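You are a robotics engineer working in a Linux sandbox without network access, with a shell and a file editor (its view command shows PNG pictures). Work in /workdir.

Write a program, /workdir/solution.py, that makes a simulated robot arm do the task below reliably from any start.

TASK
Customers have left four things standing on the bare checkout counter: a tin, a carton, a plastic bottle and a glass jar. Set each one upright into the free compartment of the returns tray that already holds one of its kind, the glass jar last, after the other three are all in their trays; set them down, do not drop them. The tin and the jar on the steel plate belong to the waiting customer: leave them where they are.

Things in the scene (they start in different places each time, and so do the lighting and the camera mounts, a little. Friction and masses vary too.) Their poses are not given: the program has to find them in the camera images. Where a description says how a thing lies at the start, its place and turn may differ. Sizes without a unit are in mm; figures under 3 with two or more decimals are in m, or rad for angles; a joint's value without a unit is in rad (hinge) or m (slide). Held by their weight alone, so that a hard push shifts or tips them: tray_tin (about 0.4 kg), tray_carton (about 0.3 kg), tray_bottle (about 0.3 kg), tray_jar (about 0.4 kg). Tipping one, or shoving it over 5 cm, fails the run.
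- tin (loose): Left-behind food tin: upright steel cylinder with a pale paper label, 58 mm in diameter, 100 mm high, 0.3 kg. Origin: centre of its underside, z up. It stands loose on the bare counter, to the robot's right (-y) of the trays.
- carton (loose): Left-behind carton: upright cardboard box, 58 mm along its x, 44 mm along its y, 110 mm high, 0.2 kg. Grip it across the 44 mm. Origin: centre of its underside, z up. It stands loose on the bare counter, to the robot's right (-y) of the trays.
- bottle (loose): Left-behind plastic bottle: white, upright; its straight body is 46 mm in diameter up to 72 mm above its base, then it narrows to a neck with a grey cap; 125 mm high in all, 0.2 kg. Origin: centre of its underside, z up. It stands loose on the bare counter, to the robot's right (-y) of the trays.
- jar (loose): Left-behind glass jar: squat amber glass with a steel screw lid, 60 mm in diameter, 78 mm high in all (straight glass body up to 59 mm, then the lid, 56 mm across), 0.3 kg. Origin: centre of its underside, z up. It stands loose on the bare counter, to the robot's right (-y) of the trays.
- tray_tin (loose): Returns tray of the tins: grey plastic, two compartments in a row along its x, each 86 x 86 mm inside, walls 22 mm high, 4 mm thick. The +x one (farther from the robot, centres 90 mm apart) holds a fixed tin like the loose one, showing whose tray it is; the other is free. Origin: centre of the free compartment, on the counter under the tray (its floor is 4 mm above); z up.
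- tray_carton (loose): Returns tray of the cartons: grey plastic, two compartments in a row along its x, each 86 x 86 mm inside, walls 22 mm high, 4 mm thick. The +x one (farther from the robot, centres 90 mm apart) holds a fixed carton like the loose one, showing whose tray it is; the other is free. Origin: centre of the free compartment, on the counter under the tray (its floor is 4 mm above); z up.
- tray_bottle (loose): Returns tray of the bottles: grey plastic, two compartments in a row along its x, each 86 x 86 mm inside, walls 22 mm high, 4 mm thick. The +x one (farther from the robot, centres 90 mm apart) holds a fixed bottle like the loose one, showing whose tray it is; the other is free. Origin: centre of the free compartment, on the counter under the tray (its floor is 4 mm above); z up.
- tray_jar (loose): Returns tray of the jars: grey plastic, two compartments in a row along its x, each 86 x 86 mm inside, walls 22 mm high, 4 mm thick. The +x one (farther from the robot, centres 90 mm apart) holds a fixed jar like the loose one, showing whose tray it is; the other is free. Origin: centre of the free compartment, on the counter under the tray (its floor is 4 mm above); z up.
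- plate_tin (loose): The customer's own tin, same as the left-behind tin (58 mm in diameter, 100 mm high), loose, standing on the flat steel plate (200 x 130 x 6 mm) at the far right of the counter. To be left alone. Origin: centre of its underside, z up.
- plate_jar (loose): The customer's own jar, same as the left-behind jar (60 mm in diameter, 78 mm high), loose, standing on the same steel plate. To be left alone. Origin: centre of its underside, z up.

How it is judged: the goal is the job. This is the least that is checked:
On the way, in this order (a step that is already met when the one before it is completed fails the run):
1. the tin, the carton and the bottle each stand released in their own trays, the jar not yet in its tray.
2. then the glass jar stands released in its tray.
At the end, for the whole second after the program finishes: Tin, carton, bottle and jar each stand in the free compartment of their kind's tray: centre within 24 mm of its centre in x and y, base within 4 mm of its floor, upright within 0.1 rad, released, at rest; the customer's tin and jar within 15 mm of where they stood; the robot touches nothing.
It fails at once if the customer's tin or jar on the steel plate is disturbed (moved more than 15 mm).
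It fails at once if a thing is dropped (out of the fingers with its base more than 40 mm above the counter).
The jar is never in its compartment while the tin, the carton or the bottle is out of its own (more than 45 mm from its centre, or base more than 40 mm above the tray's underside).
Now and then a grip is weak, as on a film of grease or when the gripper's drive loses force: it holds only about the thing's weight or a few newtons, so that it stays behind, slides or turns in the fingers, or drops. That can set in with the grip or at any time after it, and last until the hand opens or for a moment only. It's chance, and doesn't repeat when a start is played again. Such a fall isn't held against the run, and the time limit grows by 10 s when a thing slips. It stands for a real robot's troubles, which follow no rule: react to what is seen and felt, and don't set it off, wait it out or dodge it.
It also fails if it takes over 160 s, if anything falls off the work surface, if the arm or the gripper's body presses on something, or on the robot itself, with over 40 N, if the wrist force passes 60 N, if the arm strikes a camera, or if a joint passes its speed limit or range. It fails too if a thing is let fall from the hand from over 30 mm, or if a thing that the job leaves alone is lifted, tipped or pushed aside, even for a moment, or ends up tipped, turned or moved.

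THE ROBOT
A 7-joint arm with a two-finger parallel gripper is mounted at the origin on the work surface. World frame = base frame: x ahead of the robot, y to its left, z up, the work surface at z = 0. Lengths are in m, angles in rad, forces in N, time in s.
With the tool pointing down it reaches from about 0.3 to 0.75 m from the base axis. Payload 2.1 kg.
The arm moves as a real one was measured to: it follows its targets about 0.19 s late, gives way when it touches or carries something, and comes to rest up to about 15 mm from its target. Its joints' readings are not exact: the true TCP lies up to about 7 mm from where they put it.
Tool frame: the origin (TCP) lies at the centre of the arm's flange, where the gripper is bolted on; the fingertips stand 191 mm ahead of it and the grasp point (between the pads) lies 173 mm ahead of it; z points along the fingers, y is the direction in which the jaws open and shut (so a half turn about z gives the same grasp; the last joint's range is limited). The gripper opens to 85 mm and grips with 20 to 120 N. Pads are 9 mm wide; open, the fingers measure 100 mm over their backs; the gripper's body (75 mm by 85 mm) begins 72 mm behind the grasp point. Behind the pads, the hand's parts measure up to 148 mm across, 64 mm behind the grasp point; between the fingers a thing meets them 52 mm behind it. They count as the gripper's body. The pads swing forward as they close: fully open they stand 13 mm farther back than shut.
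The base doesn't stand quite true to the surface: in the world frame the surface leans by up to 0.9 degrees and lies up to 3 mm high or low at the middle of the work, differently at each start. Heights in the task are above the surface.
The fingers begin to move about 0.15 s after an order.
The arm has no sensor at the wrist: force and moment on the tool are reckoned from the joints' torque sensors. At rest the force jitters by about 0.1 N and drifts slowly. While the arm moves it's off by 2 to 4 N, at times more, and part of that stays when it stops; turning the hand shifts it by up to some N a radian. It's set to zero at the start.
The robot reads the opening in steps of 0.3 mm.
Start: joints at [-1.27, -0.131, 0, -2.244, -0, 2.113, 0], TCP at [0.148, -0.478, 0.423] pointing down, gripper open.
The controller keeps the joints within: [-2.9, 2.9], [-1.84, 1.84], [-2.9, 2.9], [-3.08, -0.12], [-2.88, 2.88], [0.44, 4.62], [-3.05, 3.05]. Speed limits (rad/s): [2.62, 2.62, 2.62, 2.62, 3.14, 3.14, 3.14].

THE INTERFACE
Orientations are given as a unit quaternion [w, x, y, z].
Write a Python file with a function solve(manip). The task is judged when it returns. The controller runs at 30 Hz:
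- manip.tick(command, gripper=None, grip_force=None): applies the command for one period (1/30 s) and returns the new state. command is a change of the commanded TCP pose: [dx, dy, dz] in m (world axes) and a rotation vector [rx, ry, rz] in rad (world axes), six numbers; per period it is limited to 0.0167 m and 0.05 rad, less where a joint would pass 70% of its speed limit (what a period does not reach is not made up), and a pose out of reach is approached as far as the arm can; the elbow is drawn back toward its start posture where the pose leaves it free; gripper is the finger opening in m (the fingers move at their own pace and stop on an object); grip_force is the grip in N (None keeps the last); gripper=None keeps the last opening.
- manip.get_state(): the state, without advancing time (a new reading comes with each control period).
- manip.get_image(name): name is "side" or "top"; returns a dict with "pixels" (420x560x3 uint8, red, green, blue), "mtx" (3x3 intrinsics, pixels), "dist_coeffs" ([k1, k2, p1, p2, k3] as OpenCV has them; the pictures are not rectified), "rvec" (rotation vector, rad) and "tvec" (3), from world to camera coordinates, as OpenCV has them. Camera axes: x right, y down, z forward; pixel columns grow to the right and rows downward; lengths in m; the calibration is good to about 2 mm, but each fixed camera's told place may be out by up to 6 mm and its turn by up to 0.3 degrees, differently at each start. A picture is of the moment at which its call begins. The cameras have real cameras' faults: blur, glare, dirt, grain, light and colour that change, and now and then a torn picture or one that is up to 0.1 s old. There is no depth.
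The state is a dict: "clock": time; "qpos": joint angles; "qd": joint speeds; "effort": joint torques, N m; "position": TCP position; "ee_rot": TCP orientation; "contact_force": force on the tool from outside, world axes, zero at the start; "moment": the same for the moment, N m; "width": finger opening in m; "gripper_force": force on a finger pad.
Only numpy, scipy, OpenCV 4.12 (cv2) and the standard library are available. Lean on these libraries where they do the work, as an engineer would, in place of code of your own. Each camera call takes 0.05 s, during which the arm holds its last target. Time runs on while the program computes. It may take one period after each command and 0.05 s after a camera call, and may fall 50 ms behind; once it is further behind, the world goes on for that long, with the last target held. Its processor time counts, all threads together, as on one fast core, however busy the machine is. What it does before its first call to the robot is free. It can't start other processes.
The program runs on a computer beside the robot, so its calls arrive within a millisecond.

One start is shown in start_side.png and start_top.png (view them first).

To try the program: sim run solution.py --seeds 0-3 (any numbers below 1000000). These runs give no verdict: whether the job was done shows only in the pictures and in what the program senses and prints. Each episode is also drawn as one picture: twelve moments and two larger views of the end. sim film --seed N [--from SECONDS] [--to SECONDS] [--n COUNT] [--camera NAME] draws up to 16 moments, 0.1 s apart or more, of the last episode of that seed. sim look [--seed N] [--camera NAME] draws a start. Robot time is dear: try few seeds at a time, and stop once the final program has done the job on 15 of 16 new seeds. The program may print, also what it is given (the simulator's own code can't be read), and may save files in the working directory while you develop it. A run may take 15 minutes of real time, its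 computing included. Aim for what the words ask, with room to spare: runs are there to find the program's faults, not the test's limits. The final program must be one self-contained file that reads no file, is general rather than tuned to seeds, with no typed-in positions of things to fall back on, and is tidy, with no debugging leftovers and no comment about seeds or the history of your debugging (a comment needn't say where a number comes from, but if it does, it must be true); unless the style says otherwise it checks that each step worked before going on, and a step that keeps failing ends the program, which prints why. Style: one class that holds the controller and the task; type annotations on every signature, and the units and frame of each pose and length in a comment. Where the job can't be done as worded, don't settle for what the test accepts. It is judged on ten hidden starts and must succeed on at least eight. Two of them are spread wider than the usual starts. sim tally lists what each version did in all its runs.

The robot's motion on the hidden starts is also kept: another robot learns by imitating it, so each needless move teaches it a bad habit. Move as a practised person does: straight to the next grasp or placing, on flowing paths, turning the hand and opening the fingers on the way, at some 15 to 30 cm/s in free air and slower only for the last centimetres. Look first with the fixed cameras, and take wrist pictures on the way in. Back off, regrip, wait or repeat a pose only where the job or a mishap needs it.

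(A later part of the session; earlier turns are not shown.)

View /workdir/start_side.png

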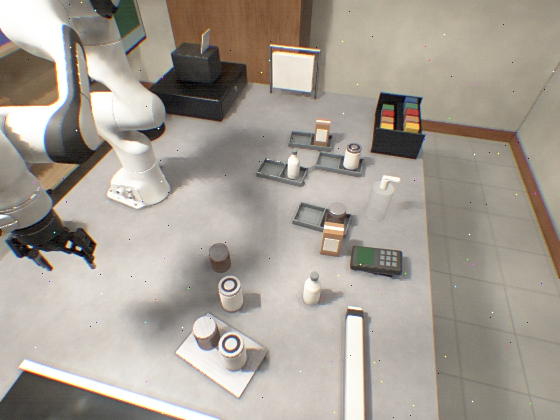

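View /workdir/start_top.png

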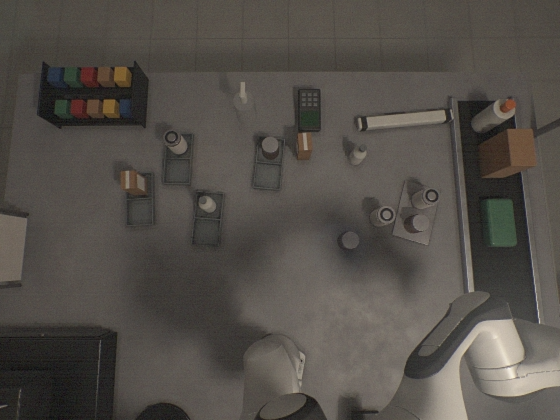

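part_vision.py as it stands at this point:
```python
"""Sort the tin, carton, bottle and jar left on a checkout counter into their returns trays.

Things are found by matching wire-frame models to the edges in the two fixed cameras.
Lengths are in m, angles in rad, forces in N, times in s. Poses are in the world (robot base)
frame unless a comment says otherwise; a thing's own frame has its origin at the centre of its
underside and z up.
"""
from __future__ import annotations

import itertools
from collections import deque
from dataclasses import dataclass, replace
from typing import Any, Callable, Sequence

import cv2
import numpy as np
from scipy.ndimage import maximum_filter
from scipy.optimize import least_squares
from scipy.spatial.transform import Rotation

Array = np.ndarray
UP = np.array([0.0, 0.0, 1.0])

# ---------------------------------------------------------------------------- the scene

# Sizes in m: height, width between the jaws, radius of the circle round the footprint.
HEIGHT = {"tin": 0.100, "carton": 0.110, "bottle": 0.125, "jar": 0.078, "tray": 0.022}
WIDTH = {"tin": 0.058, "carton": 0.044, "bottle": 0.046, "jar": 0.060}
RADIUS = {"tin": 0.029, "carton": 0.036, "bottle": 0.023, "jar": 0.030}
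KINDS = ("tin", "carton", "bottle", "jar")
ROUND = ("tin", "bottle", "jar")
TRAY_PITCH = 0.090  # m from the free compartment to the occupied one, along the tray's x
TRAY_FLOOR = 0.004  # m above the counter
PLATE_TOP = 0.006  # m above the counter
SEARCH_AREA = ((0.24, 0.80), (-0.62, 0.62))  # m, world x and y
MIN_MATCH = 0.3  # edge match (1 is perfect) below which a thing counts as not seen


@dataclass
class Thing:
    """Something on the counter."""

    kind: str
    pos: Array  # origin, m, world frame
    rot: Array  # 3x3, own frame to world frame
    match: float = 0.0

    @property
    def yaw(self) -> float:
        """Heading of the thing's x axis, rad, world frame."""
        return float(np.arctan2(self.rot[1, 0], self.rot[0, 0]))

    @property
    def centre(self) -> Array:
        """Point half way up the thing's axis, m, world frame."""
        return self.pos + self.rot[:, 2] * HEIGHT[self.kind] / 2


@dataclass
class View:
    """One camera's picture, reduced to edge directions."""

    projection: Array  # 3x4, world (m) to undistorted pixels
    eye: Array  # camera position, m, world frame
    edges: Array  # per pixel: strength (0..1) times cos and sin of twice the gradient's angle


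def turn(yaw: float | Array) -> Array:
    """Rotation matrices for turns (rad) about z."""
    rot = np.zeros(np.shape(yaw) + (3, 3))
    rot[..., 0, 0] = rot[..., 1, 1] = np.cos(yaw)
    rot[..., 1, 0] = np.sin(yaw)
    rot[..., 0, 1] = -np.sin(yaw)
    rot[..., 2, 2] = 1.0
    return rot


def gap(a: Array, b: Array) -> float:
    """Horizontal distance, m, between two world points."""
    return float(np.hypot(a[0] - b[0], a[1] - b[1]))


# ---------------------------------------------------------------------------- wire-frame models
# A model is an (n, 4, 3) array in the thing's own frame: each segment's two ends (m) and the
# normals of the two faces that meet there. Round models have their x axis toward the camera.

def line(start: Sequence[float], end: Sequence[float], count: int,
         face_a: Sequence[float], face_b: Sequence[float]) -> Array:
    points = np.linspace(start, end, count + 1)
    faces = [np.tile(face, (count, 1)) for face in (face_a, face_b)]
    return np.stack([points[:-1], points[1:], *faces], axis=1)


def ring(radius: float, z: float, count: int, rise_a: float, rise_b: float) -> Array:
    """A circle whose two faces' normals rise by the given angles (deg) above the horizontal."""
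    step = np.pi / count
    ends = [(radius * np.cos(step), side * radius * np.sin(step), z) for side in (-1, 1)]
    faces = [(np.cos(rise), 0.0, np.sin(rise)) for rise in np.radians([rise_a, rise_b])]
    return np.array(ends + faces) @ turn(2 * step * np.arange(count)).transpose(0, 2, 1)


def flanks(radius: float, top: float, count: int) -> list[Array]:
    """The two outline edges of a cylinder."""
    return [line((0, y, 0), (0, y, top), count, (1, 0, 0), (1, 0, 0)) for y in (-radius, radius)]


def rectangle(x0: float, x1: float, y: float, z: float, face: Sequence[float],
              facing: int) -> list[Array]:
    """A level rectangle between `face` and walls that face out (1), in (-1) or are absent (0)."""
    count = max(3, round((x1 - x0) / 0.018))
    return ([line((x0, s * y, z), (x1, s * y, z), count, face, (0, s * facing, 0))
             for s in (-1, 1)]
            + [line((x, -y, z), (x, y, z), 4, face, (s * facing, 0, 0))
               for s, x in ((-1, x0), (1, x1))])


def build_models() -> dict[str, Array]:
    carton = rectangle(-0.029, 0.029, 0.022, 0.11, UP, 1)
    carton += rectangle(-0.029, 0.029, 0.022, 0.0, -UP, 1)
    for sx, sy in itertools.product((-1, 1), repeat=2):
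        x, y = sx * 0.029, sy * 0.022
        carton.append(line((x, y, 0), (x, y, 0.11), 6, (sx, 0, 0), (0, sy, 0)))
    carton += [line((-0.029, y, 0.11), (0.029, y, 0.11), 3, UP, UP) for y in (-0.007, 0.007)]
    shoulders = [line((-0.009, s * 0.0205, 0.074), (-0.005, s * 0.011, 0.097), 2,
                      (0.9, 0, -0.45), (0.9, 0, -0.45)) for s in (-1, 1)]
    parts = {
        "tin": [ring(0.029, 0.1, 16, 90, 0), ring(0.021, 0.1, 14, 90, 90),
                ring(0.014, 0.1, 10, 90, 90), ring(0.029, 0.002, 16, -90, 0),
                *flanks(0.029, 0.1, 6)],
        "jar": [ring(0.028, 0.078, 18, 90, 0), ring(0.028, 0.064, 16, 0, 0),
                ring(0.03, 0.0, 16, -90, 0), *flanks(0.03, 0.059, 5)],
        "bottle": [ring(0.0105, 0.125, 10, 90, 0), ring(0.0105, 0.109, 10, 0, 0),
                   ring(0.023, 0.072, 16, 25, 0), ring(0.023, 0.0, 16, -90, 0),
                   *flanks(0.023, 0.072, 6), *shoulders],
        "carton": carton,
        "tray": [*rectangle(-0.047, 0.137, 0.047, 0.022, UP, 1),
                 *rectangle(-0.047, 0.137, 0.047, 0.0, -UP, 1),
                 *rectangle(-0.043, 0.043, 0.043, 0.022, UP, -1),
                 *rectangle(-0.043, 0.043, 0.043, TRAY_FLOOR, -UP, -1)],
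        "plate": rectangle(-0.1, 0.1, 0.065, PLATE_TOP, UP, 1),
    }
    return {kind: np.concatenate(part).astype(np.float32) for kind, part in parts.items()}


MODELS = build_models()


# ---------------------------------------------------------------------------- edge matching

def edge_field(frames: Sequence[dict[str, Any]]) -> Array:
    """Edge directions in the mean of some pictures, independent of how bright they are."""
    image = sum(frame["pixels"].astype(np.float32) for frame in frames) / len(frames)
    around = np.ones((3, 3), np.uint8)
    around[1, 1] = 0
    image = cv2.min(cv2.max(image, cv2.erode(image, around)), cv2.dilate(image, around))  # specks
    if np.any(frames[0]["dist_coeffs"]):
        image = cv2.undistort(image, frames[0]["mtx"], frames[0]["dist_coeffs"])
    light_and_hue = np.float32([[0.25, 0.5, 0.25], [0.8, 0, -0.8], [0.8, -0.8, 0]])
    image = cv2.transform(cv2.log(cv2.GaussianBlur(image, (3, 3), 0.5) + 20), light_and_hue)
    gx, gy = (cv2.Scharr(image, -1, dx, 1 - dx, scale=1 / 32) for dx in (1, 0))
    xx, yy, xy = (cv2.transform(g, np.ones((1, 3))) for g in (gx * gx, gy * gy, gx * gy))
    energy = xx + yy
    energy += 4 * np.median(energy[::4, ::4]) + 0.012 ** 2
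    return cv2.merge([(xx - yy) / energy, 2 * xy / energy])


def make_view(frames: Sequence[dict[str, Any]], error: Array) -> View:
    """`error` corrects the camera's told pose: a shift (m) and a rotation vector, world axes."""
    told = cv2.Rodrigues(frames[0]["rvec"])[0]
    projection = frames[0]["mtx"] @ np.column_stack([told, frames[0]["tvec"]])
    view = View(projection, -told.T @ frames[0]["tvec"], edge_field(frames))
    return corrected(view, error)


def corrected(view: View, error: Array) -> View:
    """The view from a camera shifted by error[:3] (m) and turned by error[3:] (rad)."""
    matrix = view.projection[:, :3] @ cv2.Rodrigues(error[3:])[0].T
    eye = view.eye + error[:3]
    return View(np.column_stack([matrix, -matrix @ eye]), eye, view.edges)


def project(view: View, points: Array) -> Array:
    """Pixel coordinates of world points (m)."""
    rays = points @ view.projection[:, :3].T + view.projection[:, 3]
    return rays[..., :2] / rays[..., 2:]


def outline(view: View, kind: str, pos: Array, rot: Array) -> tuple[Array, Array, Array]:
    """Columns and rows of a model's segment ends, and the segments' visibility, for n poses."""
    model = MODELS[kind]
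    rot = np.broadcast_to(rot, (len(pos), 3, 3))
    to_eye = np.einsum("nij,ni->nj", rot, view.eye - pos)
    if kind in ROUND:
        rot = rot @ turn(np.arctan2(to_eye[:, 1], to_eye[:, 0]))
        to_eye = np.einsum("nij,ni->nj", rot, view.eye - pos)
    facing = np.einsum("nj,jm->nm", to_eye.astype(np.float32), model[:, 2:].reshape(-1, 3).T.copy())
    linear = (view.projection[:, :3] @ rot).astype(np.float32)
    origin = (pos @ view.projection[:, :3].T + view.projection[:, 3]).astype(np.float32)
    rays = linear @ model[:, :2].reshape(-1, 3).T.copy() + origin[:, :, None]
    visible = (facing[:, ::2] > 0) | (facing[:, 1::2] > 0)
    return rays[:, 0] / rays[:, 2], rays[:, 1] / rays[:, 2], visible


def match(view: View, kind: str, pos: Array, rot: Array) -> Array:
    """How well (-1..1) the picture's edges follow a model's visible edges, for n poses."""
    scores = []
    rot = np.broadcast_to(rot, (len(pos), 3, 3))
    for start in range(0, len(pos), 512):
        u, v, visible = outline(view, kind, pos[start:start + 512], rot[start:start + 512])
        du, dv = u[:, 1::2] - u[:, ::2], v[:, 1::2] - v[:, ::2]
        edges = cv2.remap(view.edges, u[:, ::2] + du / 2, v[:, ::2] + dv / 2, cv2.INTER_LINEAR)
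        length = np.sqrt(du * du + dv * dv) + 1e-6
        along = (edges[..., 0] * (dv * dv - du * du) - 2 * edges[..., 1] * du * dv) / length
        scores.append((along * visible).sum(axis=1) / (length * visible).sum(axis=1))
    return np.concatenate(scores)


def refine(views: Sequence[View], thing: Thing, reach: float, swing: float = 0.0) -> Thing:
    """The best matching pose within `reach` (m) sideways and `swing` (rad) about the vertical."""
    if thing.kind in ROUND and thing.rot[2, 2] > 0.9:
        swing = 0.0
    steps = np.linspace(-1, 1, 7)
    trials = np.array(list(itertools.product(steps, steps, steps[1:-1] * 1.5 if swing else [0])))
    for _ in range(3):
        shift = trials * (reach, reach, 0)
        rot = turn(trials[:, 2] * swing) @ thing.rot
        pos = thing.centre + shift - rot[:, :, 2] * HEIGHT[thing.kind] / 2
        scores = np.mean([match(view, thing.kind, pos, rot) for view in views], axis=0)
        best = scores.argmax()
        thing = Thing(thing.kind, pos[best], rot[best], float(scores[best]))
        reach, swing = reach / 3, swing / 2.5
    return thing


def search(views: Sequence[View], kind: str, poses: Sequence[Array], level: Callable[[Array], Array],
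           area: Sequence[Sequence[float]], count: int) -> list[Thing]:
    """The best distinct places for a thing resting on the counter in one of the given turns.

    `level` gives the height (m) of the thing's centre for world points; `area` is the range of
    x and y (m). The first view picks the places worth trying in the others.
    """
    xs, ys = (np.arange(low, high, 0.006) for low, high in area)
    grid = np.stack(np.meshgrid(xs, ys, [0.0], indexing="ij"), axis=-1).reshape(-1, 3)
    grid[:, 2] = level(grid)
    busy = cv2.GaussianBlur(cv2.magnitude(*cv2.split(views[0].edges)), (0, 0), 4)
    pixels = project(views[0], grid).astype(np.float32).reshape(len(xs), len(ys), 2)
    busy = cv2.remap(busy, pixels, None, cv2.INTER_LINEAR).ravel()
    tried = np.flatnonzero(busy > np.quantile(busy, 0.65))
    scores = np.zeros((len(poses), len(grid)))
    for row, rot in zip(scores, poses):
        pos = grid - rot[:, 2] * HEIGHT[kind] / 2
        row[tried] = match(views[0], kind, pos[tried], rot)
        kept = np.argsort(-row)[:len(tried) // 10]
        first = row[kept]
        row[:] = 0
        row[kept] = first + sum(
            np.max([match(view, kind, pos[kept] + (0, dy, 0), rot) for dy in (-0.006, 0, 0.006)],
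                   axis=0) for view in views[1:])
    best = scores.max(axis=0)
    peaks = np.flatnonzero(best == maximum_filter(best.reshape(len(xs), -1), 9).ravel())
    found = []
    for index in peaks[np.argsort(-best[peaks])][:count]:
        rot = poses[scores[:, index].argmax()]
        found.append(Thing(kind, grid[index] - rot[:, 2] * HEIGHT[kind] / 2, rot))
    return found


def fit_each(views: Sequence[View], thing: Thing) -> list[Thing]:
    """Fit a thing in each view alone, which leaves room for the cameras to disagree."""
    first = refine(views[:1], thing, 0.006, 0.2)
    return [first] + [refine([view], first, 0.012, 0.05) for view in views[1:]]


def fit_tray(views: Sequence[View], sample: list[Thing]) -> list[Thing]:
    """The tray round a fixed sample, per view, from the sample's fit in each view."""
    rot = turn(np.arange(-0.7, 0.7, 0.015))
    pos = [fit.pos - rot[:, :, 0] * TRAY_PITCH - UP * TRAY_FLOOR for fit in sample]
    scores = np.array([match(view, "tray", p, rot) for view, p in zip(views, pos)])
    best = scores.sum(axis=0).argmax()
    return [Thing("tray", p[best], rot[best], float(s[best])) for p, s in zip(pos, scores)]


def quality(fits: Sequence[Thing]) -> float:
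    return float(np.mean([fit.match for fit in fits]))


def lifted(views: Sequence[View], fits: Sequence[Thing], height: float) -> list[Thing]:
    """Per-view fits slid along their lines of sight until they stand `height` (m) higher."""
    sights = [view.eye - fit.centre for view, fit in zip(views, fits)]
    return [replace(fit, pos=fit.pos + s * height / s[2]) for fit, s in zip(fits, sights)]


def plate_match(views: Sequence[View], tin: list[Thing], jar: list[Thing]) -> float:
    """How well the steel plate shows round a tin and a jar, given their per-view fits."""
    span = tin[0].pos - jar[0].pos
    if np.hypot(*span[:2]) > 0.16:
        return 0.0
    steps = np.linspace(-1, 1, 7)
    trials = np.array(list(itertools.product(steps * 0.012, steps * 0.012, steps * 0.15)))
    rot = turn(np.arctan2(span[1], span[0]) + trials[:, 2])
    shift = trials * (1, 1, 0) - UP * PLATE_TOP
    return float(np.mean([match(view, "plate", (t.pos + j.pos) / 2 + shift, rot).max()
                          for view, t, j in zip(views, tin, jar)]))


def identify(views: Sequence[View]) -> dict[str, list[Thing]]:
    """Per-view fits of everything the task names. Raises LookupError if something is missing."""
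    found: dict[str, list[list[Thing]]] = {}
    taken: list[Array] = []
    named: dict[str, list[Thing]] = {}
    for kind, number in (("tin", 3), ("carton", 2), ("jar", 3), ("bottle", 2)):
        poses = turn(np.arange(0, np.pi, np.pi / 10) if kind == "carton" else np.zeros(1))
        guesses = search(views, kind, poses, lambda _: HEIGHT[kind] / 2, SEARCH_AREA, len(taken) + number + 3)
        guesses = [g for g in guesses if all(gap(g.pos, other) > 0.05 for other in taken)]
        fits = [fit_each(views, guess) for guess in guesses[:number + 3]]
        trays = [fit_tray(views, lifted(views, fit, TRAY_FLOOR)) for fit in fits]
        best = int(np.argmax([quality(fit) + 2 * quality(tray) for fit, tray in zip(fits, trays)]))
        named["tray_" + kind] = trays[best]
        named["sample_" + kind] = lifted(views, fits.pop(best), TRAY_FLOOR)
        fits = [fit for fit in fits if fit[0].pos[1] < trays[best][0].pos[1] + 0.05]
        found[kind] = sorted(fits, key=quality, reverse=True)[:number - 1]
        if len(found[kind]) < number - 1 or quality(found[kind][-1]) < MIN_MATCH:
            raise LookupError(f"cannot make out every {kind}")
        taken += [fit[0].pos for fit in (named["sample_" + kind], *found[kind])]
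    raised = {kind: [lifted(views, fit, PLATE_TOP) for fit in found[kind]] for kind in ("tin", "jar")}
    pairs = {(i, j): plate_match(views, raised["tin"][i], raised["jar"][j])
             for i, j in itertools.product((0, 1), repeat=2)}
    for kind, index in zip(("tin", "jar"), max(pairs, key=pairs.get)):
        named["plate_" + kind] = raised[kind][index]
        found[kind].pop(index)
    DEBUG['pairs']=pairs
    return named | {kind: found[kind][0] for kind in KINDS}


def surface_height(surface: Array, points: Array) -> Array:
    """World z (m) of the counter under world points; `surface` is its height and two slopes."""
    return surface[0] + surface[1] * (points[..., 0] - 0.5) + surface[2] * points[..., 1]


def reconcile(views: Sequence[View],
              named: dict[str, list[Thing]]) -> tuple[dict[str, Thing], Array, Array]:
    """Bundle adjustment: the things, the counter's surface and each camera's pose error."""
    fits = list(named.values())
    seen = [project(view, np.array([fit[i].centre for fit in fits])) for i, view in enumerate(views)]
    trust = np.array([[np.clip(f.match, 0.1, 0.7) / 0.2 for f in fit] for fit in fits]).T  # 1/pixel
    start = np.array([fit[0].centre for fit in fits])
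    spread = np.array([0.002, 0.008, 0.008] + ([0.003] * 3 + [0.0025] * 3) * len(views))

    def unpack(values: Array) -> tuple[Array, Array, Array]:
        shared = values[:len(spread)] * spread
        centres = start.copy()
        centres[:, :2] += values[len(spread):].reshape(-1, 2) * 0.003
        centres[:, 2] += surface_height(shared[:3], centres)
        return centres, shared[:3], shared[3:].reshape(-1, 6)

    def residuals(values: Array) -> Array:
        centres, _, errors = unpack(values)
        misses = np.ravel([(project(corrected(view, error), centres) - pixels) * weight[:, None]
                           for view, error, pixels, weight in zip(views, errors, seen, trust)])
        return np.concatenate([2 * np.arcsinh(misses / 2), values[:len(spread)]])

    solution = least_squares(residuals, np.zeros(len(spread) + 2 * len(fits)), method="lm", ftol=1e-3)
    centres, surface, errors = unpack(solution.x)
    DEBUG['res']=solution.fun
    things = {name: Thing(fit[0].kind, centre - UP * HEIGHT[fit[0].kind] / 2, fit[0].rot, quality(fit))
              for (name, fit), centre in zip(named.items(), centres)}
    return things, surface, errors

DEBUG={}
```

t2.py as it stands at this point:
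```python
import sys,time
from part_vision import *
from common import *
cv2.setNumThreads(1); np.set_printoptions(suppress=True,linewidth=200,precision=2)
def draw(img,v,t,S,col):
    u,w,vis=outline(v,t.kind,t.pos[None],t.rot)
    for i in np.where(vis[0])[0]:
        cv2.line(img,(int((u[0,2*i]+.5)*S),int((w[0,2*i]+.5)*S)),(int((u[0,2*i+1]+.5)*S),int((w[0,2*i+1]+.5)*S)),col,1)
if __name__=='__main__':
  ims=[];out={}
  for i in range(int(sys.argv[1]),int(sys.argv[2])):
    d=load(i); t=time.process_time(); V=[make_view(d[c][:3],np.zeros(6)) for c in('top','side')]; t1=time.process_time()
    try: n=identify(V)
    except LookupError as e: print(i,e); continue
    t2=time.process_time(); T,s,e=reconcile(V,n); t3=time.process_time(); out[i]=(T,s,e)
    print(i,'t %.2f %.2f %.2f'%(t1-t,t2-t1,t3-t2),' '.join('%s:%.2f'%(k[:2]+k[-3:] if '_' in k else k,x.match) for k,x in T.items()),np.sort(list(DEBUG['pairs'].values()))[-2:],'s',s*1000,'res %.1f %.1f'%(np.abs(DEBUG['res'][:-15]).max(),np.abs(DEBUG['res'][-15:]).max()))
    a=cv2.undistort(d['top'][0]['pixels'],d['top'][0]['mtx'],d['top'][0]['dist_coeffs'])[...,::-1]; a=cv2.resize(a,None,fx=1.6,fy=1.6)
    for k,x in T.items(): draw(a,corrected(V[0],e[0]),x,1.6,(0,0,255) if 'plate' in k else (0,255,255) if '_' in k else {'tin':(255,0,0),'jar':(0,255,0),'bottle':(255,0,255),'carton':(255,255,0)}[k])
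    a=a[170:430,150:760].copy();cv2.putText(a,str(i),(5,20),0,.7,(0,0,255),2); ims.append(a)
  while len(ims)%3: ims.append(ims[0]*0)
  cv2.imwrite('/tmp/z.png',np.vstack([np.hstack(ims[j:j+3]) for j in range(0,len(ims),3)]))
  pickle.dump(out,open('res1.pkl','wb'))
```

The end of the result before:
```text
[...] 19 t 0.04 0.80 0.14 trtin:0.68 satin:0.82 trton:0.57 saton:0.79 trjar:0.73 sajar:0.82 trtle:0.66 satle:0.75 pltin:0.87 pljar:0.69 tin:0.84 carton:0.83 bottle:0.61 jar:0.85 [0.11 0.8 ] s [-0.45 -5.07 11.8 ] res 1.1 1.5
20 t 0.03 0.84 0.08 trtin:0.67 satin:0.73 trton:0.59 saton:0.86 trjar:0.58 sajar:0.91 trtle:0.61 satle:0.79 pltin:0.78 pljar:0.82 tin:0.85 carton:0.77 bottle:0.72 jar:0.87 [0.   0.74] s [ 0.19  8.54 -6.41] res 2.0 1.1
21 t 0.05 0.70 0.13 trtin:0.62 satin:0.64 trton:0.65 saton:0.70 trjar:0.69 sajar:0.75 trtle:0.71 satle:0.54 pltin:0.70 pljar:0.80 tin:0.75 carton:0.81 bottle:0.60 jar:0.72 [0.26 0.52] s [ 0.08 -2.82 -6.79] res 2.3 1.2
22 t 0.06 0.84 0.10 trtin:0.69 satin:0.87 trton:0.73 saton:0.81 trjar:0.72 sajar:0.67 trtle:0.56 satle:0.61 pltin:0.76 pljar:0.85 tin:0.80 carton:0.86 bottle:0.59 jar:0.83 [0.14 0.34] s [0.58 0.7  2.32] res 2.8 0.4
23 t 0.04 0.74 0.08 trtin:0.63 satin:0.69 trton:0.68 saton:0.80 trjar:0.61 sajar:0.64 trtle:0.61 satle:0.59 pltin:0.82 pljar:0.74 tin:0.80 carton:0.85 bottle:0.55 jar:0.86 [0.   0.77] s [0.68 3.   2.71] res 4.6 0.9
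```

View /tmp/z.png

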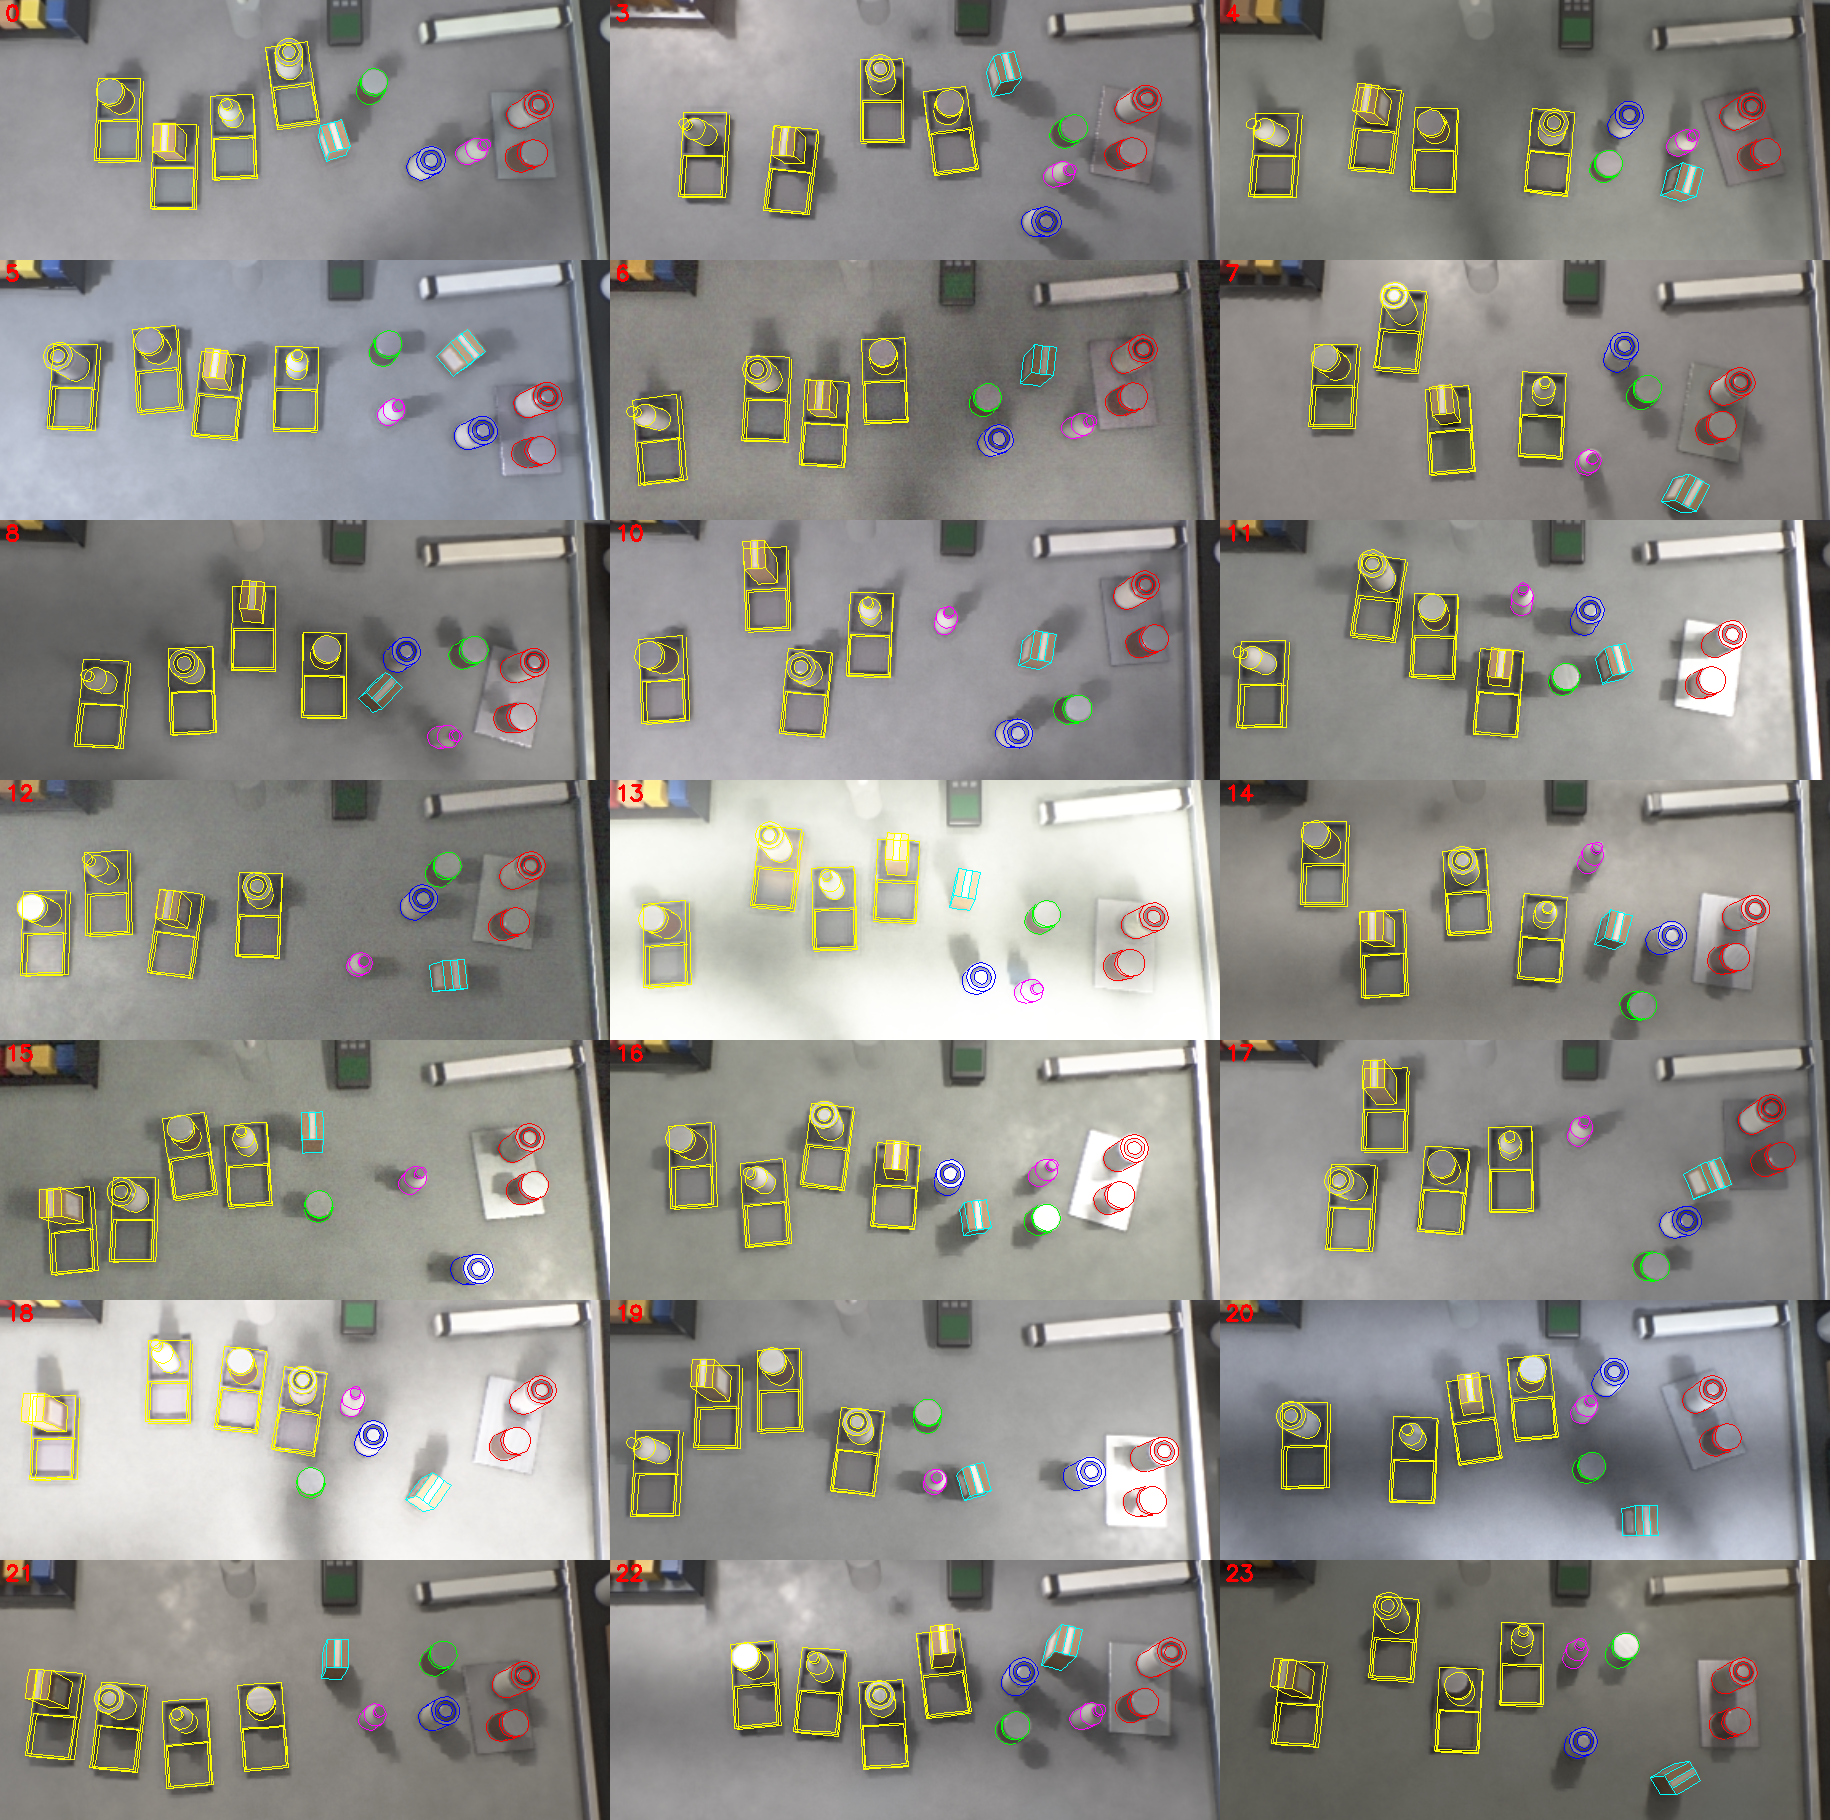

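```bash
cd /workdir; python3 - <<'E'
s=open('part_vision.py').read()
a=s.index('def fit_tray'); b=s.index('def quality')
s=s[:a]+s[b:]
a=s.index('def identify'); b=s.index('def surface_height')
s=s[:a]+'''def find_upright(views: Sequence[View], kind: str, yaws: Array, area: Sequence[Sequence[float]],
                 number: int, taken: Sequence[Array]) -> list[list[Thing]]:
    """Per-view fits of the `number` best matches that keep away from the `taken` points (m)."""
    apart = 0.085 if kind == "tray" else 0.05
    guesses = search(views, kind, turn(yaws), lambda _: HEIGHT[kind] / 2, area)
    free = (g for g in guesses if all(gap(g.pos, point) > apart for point in taken))
    fits = [fit_each(views, guess) for guess in itertools.islice(free, 2 * number + 1)]
    kept: list[list[Thing]] = []
    for fit in sorted(fits, key=quality, reverse=True):
        if all(gap(fit[0].pos, other[0].pos) > apart for other in kept):
            kept.append(fit)
    DEBUG[kind]=[round(quality(f),2) for f in kept[number-1:number+1]]
    if len(kept) < number or quality(kept[number - 1]) < MIN_MATCH:
        raise LookupError(f"cannot make out every {kind}")
    return kept[:number]


def sample_in(tray: Thing, kind: str) -> Thing:
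    """The fixed thing in a tray's far compartment."""
    return Thing(kind, tray.pos + tray.rot[:, 0] * TRAY_PITCH + UP * TRAY_FLOOR, tray.rot)


def identify(views: Sequence[View]) -> dict[str, list[Thing]]:
    """Per-view fits of everything the task names. Raises LookupError if something is missing."""
    named: dict[str, list[Thing]] = {}
    x_range, (right, left) = SEARCH_AREA
    trays = find_upright(views, "tray", np.linspace(-0.42, 0.42, 7), (x_range, (-0.25, left)), 4, [])
    samples = [[[refine([view], sample_in(fit, kind), 0.004) for view, fit in zip(views, tray)]
                for tray in trays] for kind in KINDS]
    _, order = linear_sum_assignment([[-quality(fit) for fit in row] for row in samples])
    q=np.array([[quality(fit) for fit in row] for row in samples]); z=sorted(q[range(4),p].sum() for p in itertools.permutations(range(4))); DEBUG['assign']=round(float(z[-1]-z[-2]),2)
    for kind, row, index in zip(KINDS, samples, order):
        named["tray_" + kind], named["sample_" + kind] = trays[index], row[index]

    area = (x_range, (right, min(tray[0].pos[1] for tray in trays) + 0.05))
    taken = [fit[0].pos for fit in named.values()]
    found = {}
    for kind, number in (("tin", 2), ("carton", 1), ("jar", 2), ("bottle", 1)):
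        yaws = np.arange(0, np.pi, np.pi / 10) if kind == "carton" else np.zeros(1)
        found[kind] = find_upright(views, kind, yaws, area, number, taken)
        taken += [fit[0].pos for fit in found[kind]]

    raised = {kind: [lifted(views, fit, PLATE_TOP) for fit in found[kind]] for kind in ("tin", "jar")}
    pairs = {(i, j): plate_match(views, raised["tin"][i], raised["jar"][j])
             for i, j in itertools.product((0, 1), repeat=2)}
    for kind, index in zip(("tin", "jar"), max(pairs, key=pairs.get)):
        named["plate_" + kind] = raised[kind][index]
        found[kind].pop(index)
    DEBUG['pairs']=pairs
    return named | {kind: found[kind][0] for kind in KINDS}


'''+s[b:]
s=s.replace("area: Sequence[Sequence[float]], count: int) -> list[Thing]:","area: Sequence[Sequence[float]]) -> list[Thing]:").replace("[:count]:","[:30]:").replace("(0, 0), 4)","(0, 0), 8)").replace("busy, 0.65","busy, 0.5").replace("import least_squares","import least_squares, linear_sum_assignment").replace("((0.24, 0.80), (-0.62, 0.62))","((0.24, 0.76), (-0.62, 0.62))")
open('part_vision.py','w').write(s)
s=open('t2.py').read()
s=s.replace("""' '.join('%s:%.2f'%(k[:2]+k[-3:] if '_' in k else k,x.match) for k,x in T.items())""","""{k:DEBUG[k] for k in ('tray','assign',*KINDS)},'dS',np.array([gap(T['sample_'+k].pos,sample_in(T['tray_'+k],k).pos)*1000 for k in KINDS]).round(1)""")
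open('t2.py','w').write(s)
E
OMP_NUM_THREADS=1 OPENBLAS_NUM_THREADS=1 python3 t2.py 0 24
```

View /tmp/z.png

```text
0 t 0.09 1.15 0.12 {'tray': [0.64, 0.49], 'assign': 0.56, 'tin': [0.8, 0.5], 'carton': [0.86, 0.35], 'bottle': [0.67, 0.2], 'jar': [0.86, 0.45]} dS [2.3 4.2 3.4 1.7] [0.   0.78] s [ -1.12 -13.02   3.17] res 2.4 1.6
1 t 0.08 1.14 0.11 {'tray': [0.66, 0.44], 'assign': 0.59, 'tin': [0.72, 0.52], 'carton': [0.86, 0.34], 'bottle': [0.66, 0.33], 'jar': [0.65, 0.42]} dS [5.  2.3 2.  3.4] [0.   0.63] s [ 0.43 -5.48  9.17] res 2.2 1.3
2 t 0.05 1.17 0.06 {'tray': [0.58, 0.4], 'assign': 0.5, 'tin': [0.77, 0.43], 'carton': [0.83, 0.41], 'bottle': [0.52, 0.2], 'jar': [0.72, 0.37]} dS [3.3 0.9 1.6 3.1] [0.22 0.67] s [ 0.23 10.92  3.53] res 1.7 1.4
3 t 0.03 1.02 0.07 {'tray': [0.73, 0.47], 'assign': 0.6, 'tin': [0.74, 0.5], 'carton': [0.83, 0.37], 'bottle': [0.57, 0.25], 'jar': [0.76, 0.32]} dS [0.6 1.  4.6 4.8] [0.13 0.67] s [-0.16  7.71 -2.89] res 2.8 1.0
4 t 0.05 1.08 0.07 {'tray': [0.64, 0.45], 'assign': 0.58, 'tin': [0.69, 0.47], 'carton': [0.79, 0.26], 'bottle': [0.59, 0.21], 'jar': [0.77, 0.35]} dS [2.9 2.8 4.2 2.3] [0.15 0.65] s [ 0.2  -3.45  4.56] res 2.2 1.2
5 t 0.05 1.09 0.07 {'tray': [0.69, 0.45], 'assign': 0.5, 'tin': [0.77, 0.43], 'carton': [0.85, 0.41], 'bottle': [0.66, 0.26], 'jar': [0.77, 0.39]} dS [2.7 3.4 4.6 0.5] [0.14 0.69] s [-0.23  6.91 13.53] res 4.6 1.7
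6 t 0.03 1.19 0.08 {'tray': [0.68, 0.48], 'assign': 0.69, 'tin': [0.71, 0.45], 'carton': [0.81, 0.3], 'bottle': [0.52, 0.16], 'jar': [0.78, 0.29]} dS [4.  3.7 5.7 4.3] [0.17 0.58] s [ 0.37 -7.07 -2.35] res 2.2 0.9
7 t 0.05 1.16 0.06 {'tray': [0.76, 0.47], 'assign': 0.57, 'tin': [0.74, 0.47], 'carton': [0.81, 0.32], 'bottle': [0.58, 0.28], 'jar': [0.73, 0.43]} dS [0.7 0.3 1.  3. ] [0.08 0.71] s [ 0.52  9.08 10.4 ] res 2.0 1.3
8 t 0.04 1.05 0.07 {'tray': [0.56, 0.38], 'assign': 0.71, 'tin': [0.75, 0.49], 'carton': [0.82, 0.29], 'bottle': [0.59, 0.27], 'jar': [0.83, 0.35]} dS [4.6 2.1 4.7 4.3] [0.17 0.71] s [ 0.12 -4.36 -3.67] res 2.4 0.7
9 t 0.04 1.15 0.08 {'tray': [0.63, 0.41], 'assign': 0.52, 'tin': [0.76, 0.49], 'carton': [0.85, 0.34], 'bottle': [0.54, 0.3], 'jar': [0.82, 0.37]} dS [2.9 3.3 2.3 2.8] [0.23 0.78] s [ 0.29 -1.12  1.91] res 4.3 0.9
10 t 0.05 1.13 0.08 {'tray': [0.71, 0.48], 'assign': 0.62, 'tin': [0.74, 0.57], 'carton': [0.78, 0.33], 'bottle': [0.6, 0.23], 'jar': [0.78, 0.39]} dS [5.6 5.1 1.4 3.1] [0.13 0.7 ] s [  1.18 -11.13  10.04] res 2.4 1.4
11 t 0.06 1.09 0.10 {'tray': [0.62, 0.44], 'assign': 0.61, 'tin': [0.83, 0.49], 'carton': [0.86, 0.36], 'bottle': [0.66, 0.27], 'jar': [0.71, 0.42]} dS [2.4 2.8 5.6 1.8] [0.12 0.7 ] s [ 0.55 16.44 -0.91] res 3.0 2.1
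12 t 0.08 1.31 0.09 {'tray': [0.62, 0.4], 'assign': 0.64, 'tin': [0.79, 0.59], 'carton': [0.81, 0.3], 'bottle': [0.65, 0.27], 'jar': [0.81, 0.39]} dS [2.2 2.9 2.7 2.7] [0.09 0.8 ] s [0.41 7.67 4.25] res 1.8 1.0
13 t 0.04 1.08 0.09 {'tray': [0.61, 0.5], 'assign': 0.59, 'tin': [0.71, 0.43], 'carton': [0.82, 0.32], 'bottle': [0.59, 0.23], 'jar': [0.72, 0.4]} dS [ 2.4 12.3  2.7  0.3] [0.   0.31] s [ 0.02  5.93 -1.87] res 5.5 0.7
14 t 0.04 1.05 0.11 {'tray': [0.68, 0.44], 'assign': 0.61, 'tin': [0.82, 0.45], 'carton': [0.84, 0.31], 'bottle': [0.5, 0.27], 'jar': [0.79, 0.39]} dS [2.  3.  1.9 3. ] [0.22 0.7 ] s [-0.59  1.46 -3.62] res 2.8 0.9
15 t 0.05 1.24 0.09 {'tray': [0.51, 0.37], 'assign': 0.48, 'tin': [0.79, 0.47], 'carton': [0.85, 0.32], 'bottle': [0.6, 0.33], 'jar': [0.81, 0.38]} dS [5.9 6.5 2.9 1.7] [0.   0.55] s [ 0.66  2.55 -6.23] res 3.3 0.8
16 t 0.05 1.19 0.05 {'tray': [0.65, 0.41], 'assign': 0.54, 'tin': [0.83, 0.52], 'carton': [0.82, 0.36], 'bottle': [0.59, 0.36], 'jar': [0.74, 0.46]} dS [2.8 5.9 2.1 2.3] [0.   0.89] s [0.05 4.91 4.4 ] res 3.5 0.6
17 t 0.05 1.06 0.11 {'tray': [0.72, 0.45], 'assign': 0.57, 'tin': [0.71, 0.39], 'carton': [0.79, 0.37], 'bottle': [0.61, 0.31], 'jar': [0.72, 0.34]} dS [2.6 3.4 2.8 2.6] [0.11 0.45] s [-0.34 -3.82 13.27] res 1.7 1.7
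18 t 0.06 1.09 0.13 {'tray': [0.52, 0.48], 'assign': 0.62, 'tin': [0.74, 0.45], 'carton': [0.72, 0.27], 'bottle': [0.67, 0.25], 'jar': [0.76, 0.47]} dS [5.3 4.1 4.3 3.4] [0.17 0.59] s [1.09 7.07 6.71] res 4.1 1.4
19 t 0.05 1.18 0.08 {'tray': [0.61, 0.4], 'assign': 0.58, 'tin': [0.84, 0.46], 'carton': [0.83, 0.39], 'bottle': [0.61, 0.3], 'jar': [0.69, 0.41]} dS [3.6 3.  2.4 3. ] [0.11 0.8 ] s [0.14 3.33 6.55] res 1.6 1.2
20 t 0.04 1.13 0.05 {'tray': [0.65, 0.4], 'assign': 0.68, 'tin': [0.78, 0.44], 'carton': [0.77, 0.36], 'bottle': [0.72, 0.16], 'jar': [0.82, 0.42]} dS [2.1 4.7 2.1 2.6] [0.   0.74] s [ 0.42 11.7  -9.55] res 3.2 1.5
21 t 0.04 1.08 0.11 {'tray': [0.69, 0.48], 'assign': 0.4, 'tin': [0.7, 0.48], 'carton': [0.81, 0.33], 'bottle': [0.6, 0.26], 'jar': [0.72, 0.35]} dS [ 6.3  6.3 16.3  6.8] [0.26 0.52] s [-0.01 -1.04 -3.74] res 5.3 1.0
22 t 0.05 1.04 0.07 {'tray': [0.66, 0.47], 'assign': 0.53, 'tin': [0.76, 0.53], 'carton': [0.86, 0.33], 'bottle': [0.59, 0.28], 'jar': [0.85, 0.47]} dS [2.7 4.4 6.6 5.3] [0.15 0.34] s [ 0.87 -5.48 -3.05] res 3.1 0.8
23 t 0.06 1.04 0.09 {'tray': [0.72, 0.41], 'assign': 0.44, 'tin': [0.8, 0.54], 'carton': [0.85, 0.34], 'bottle': [0.55, 0.31], 'jar': [0.74, 0.42]} dS [4.6 2.8 3.4 6.9] [0.   0.77] s [ 0.71 12.31 -8.08] res 3.9 1.5
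```

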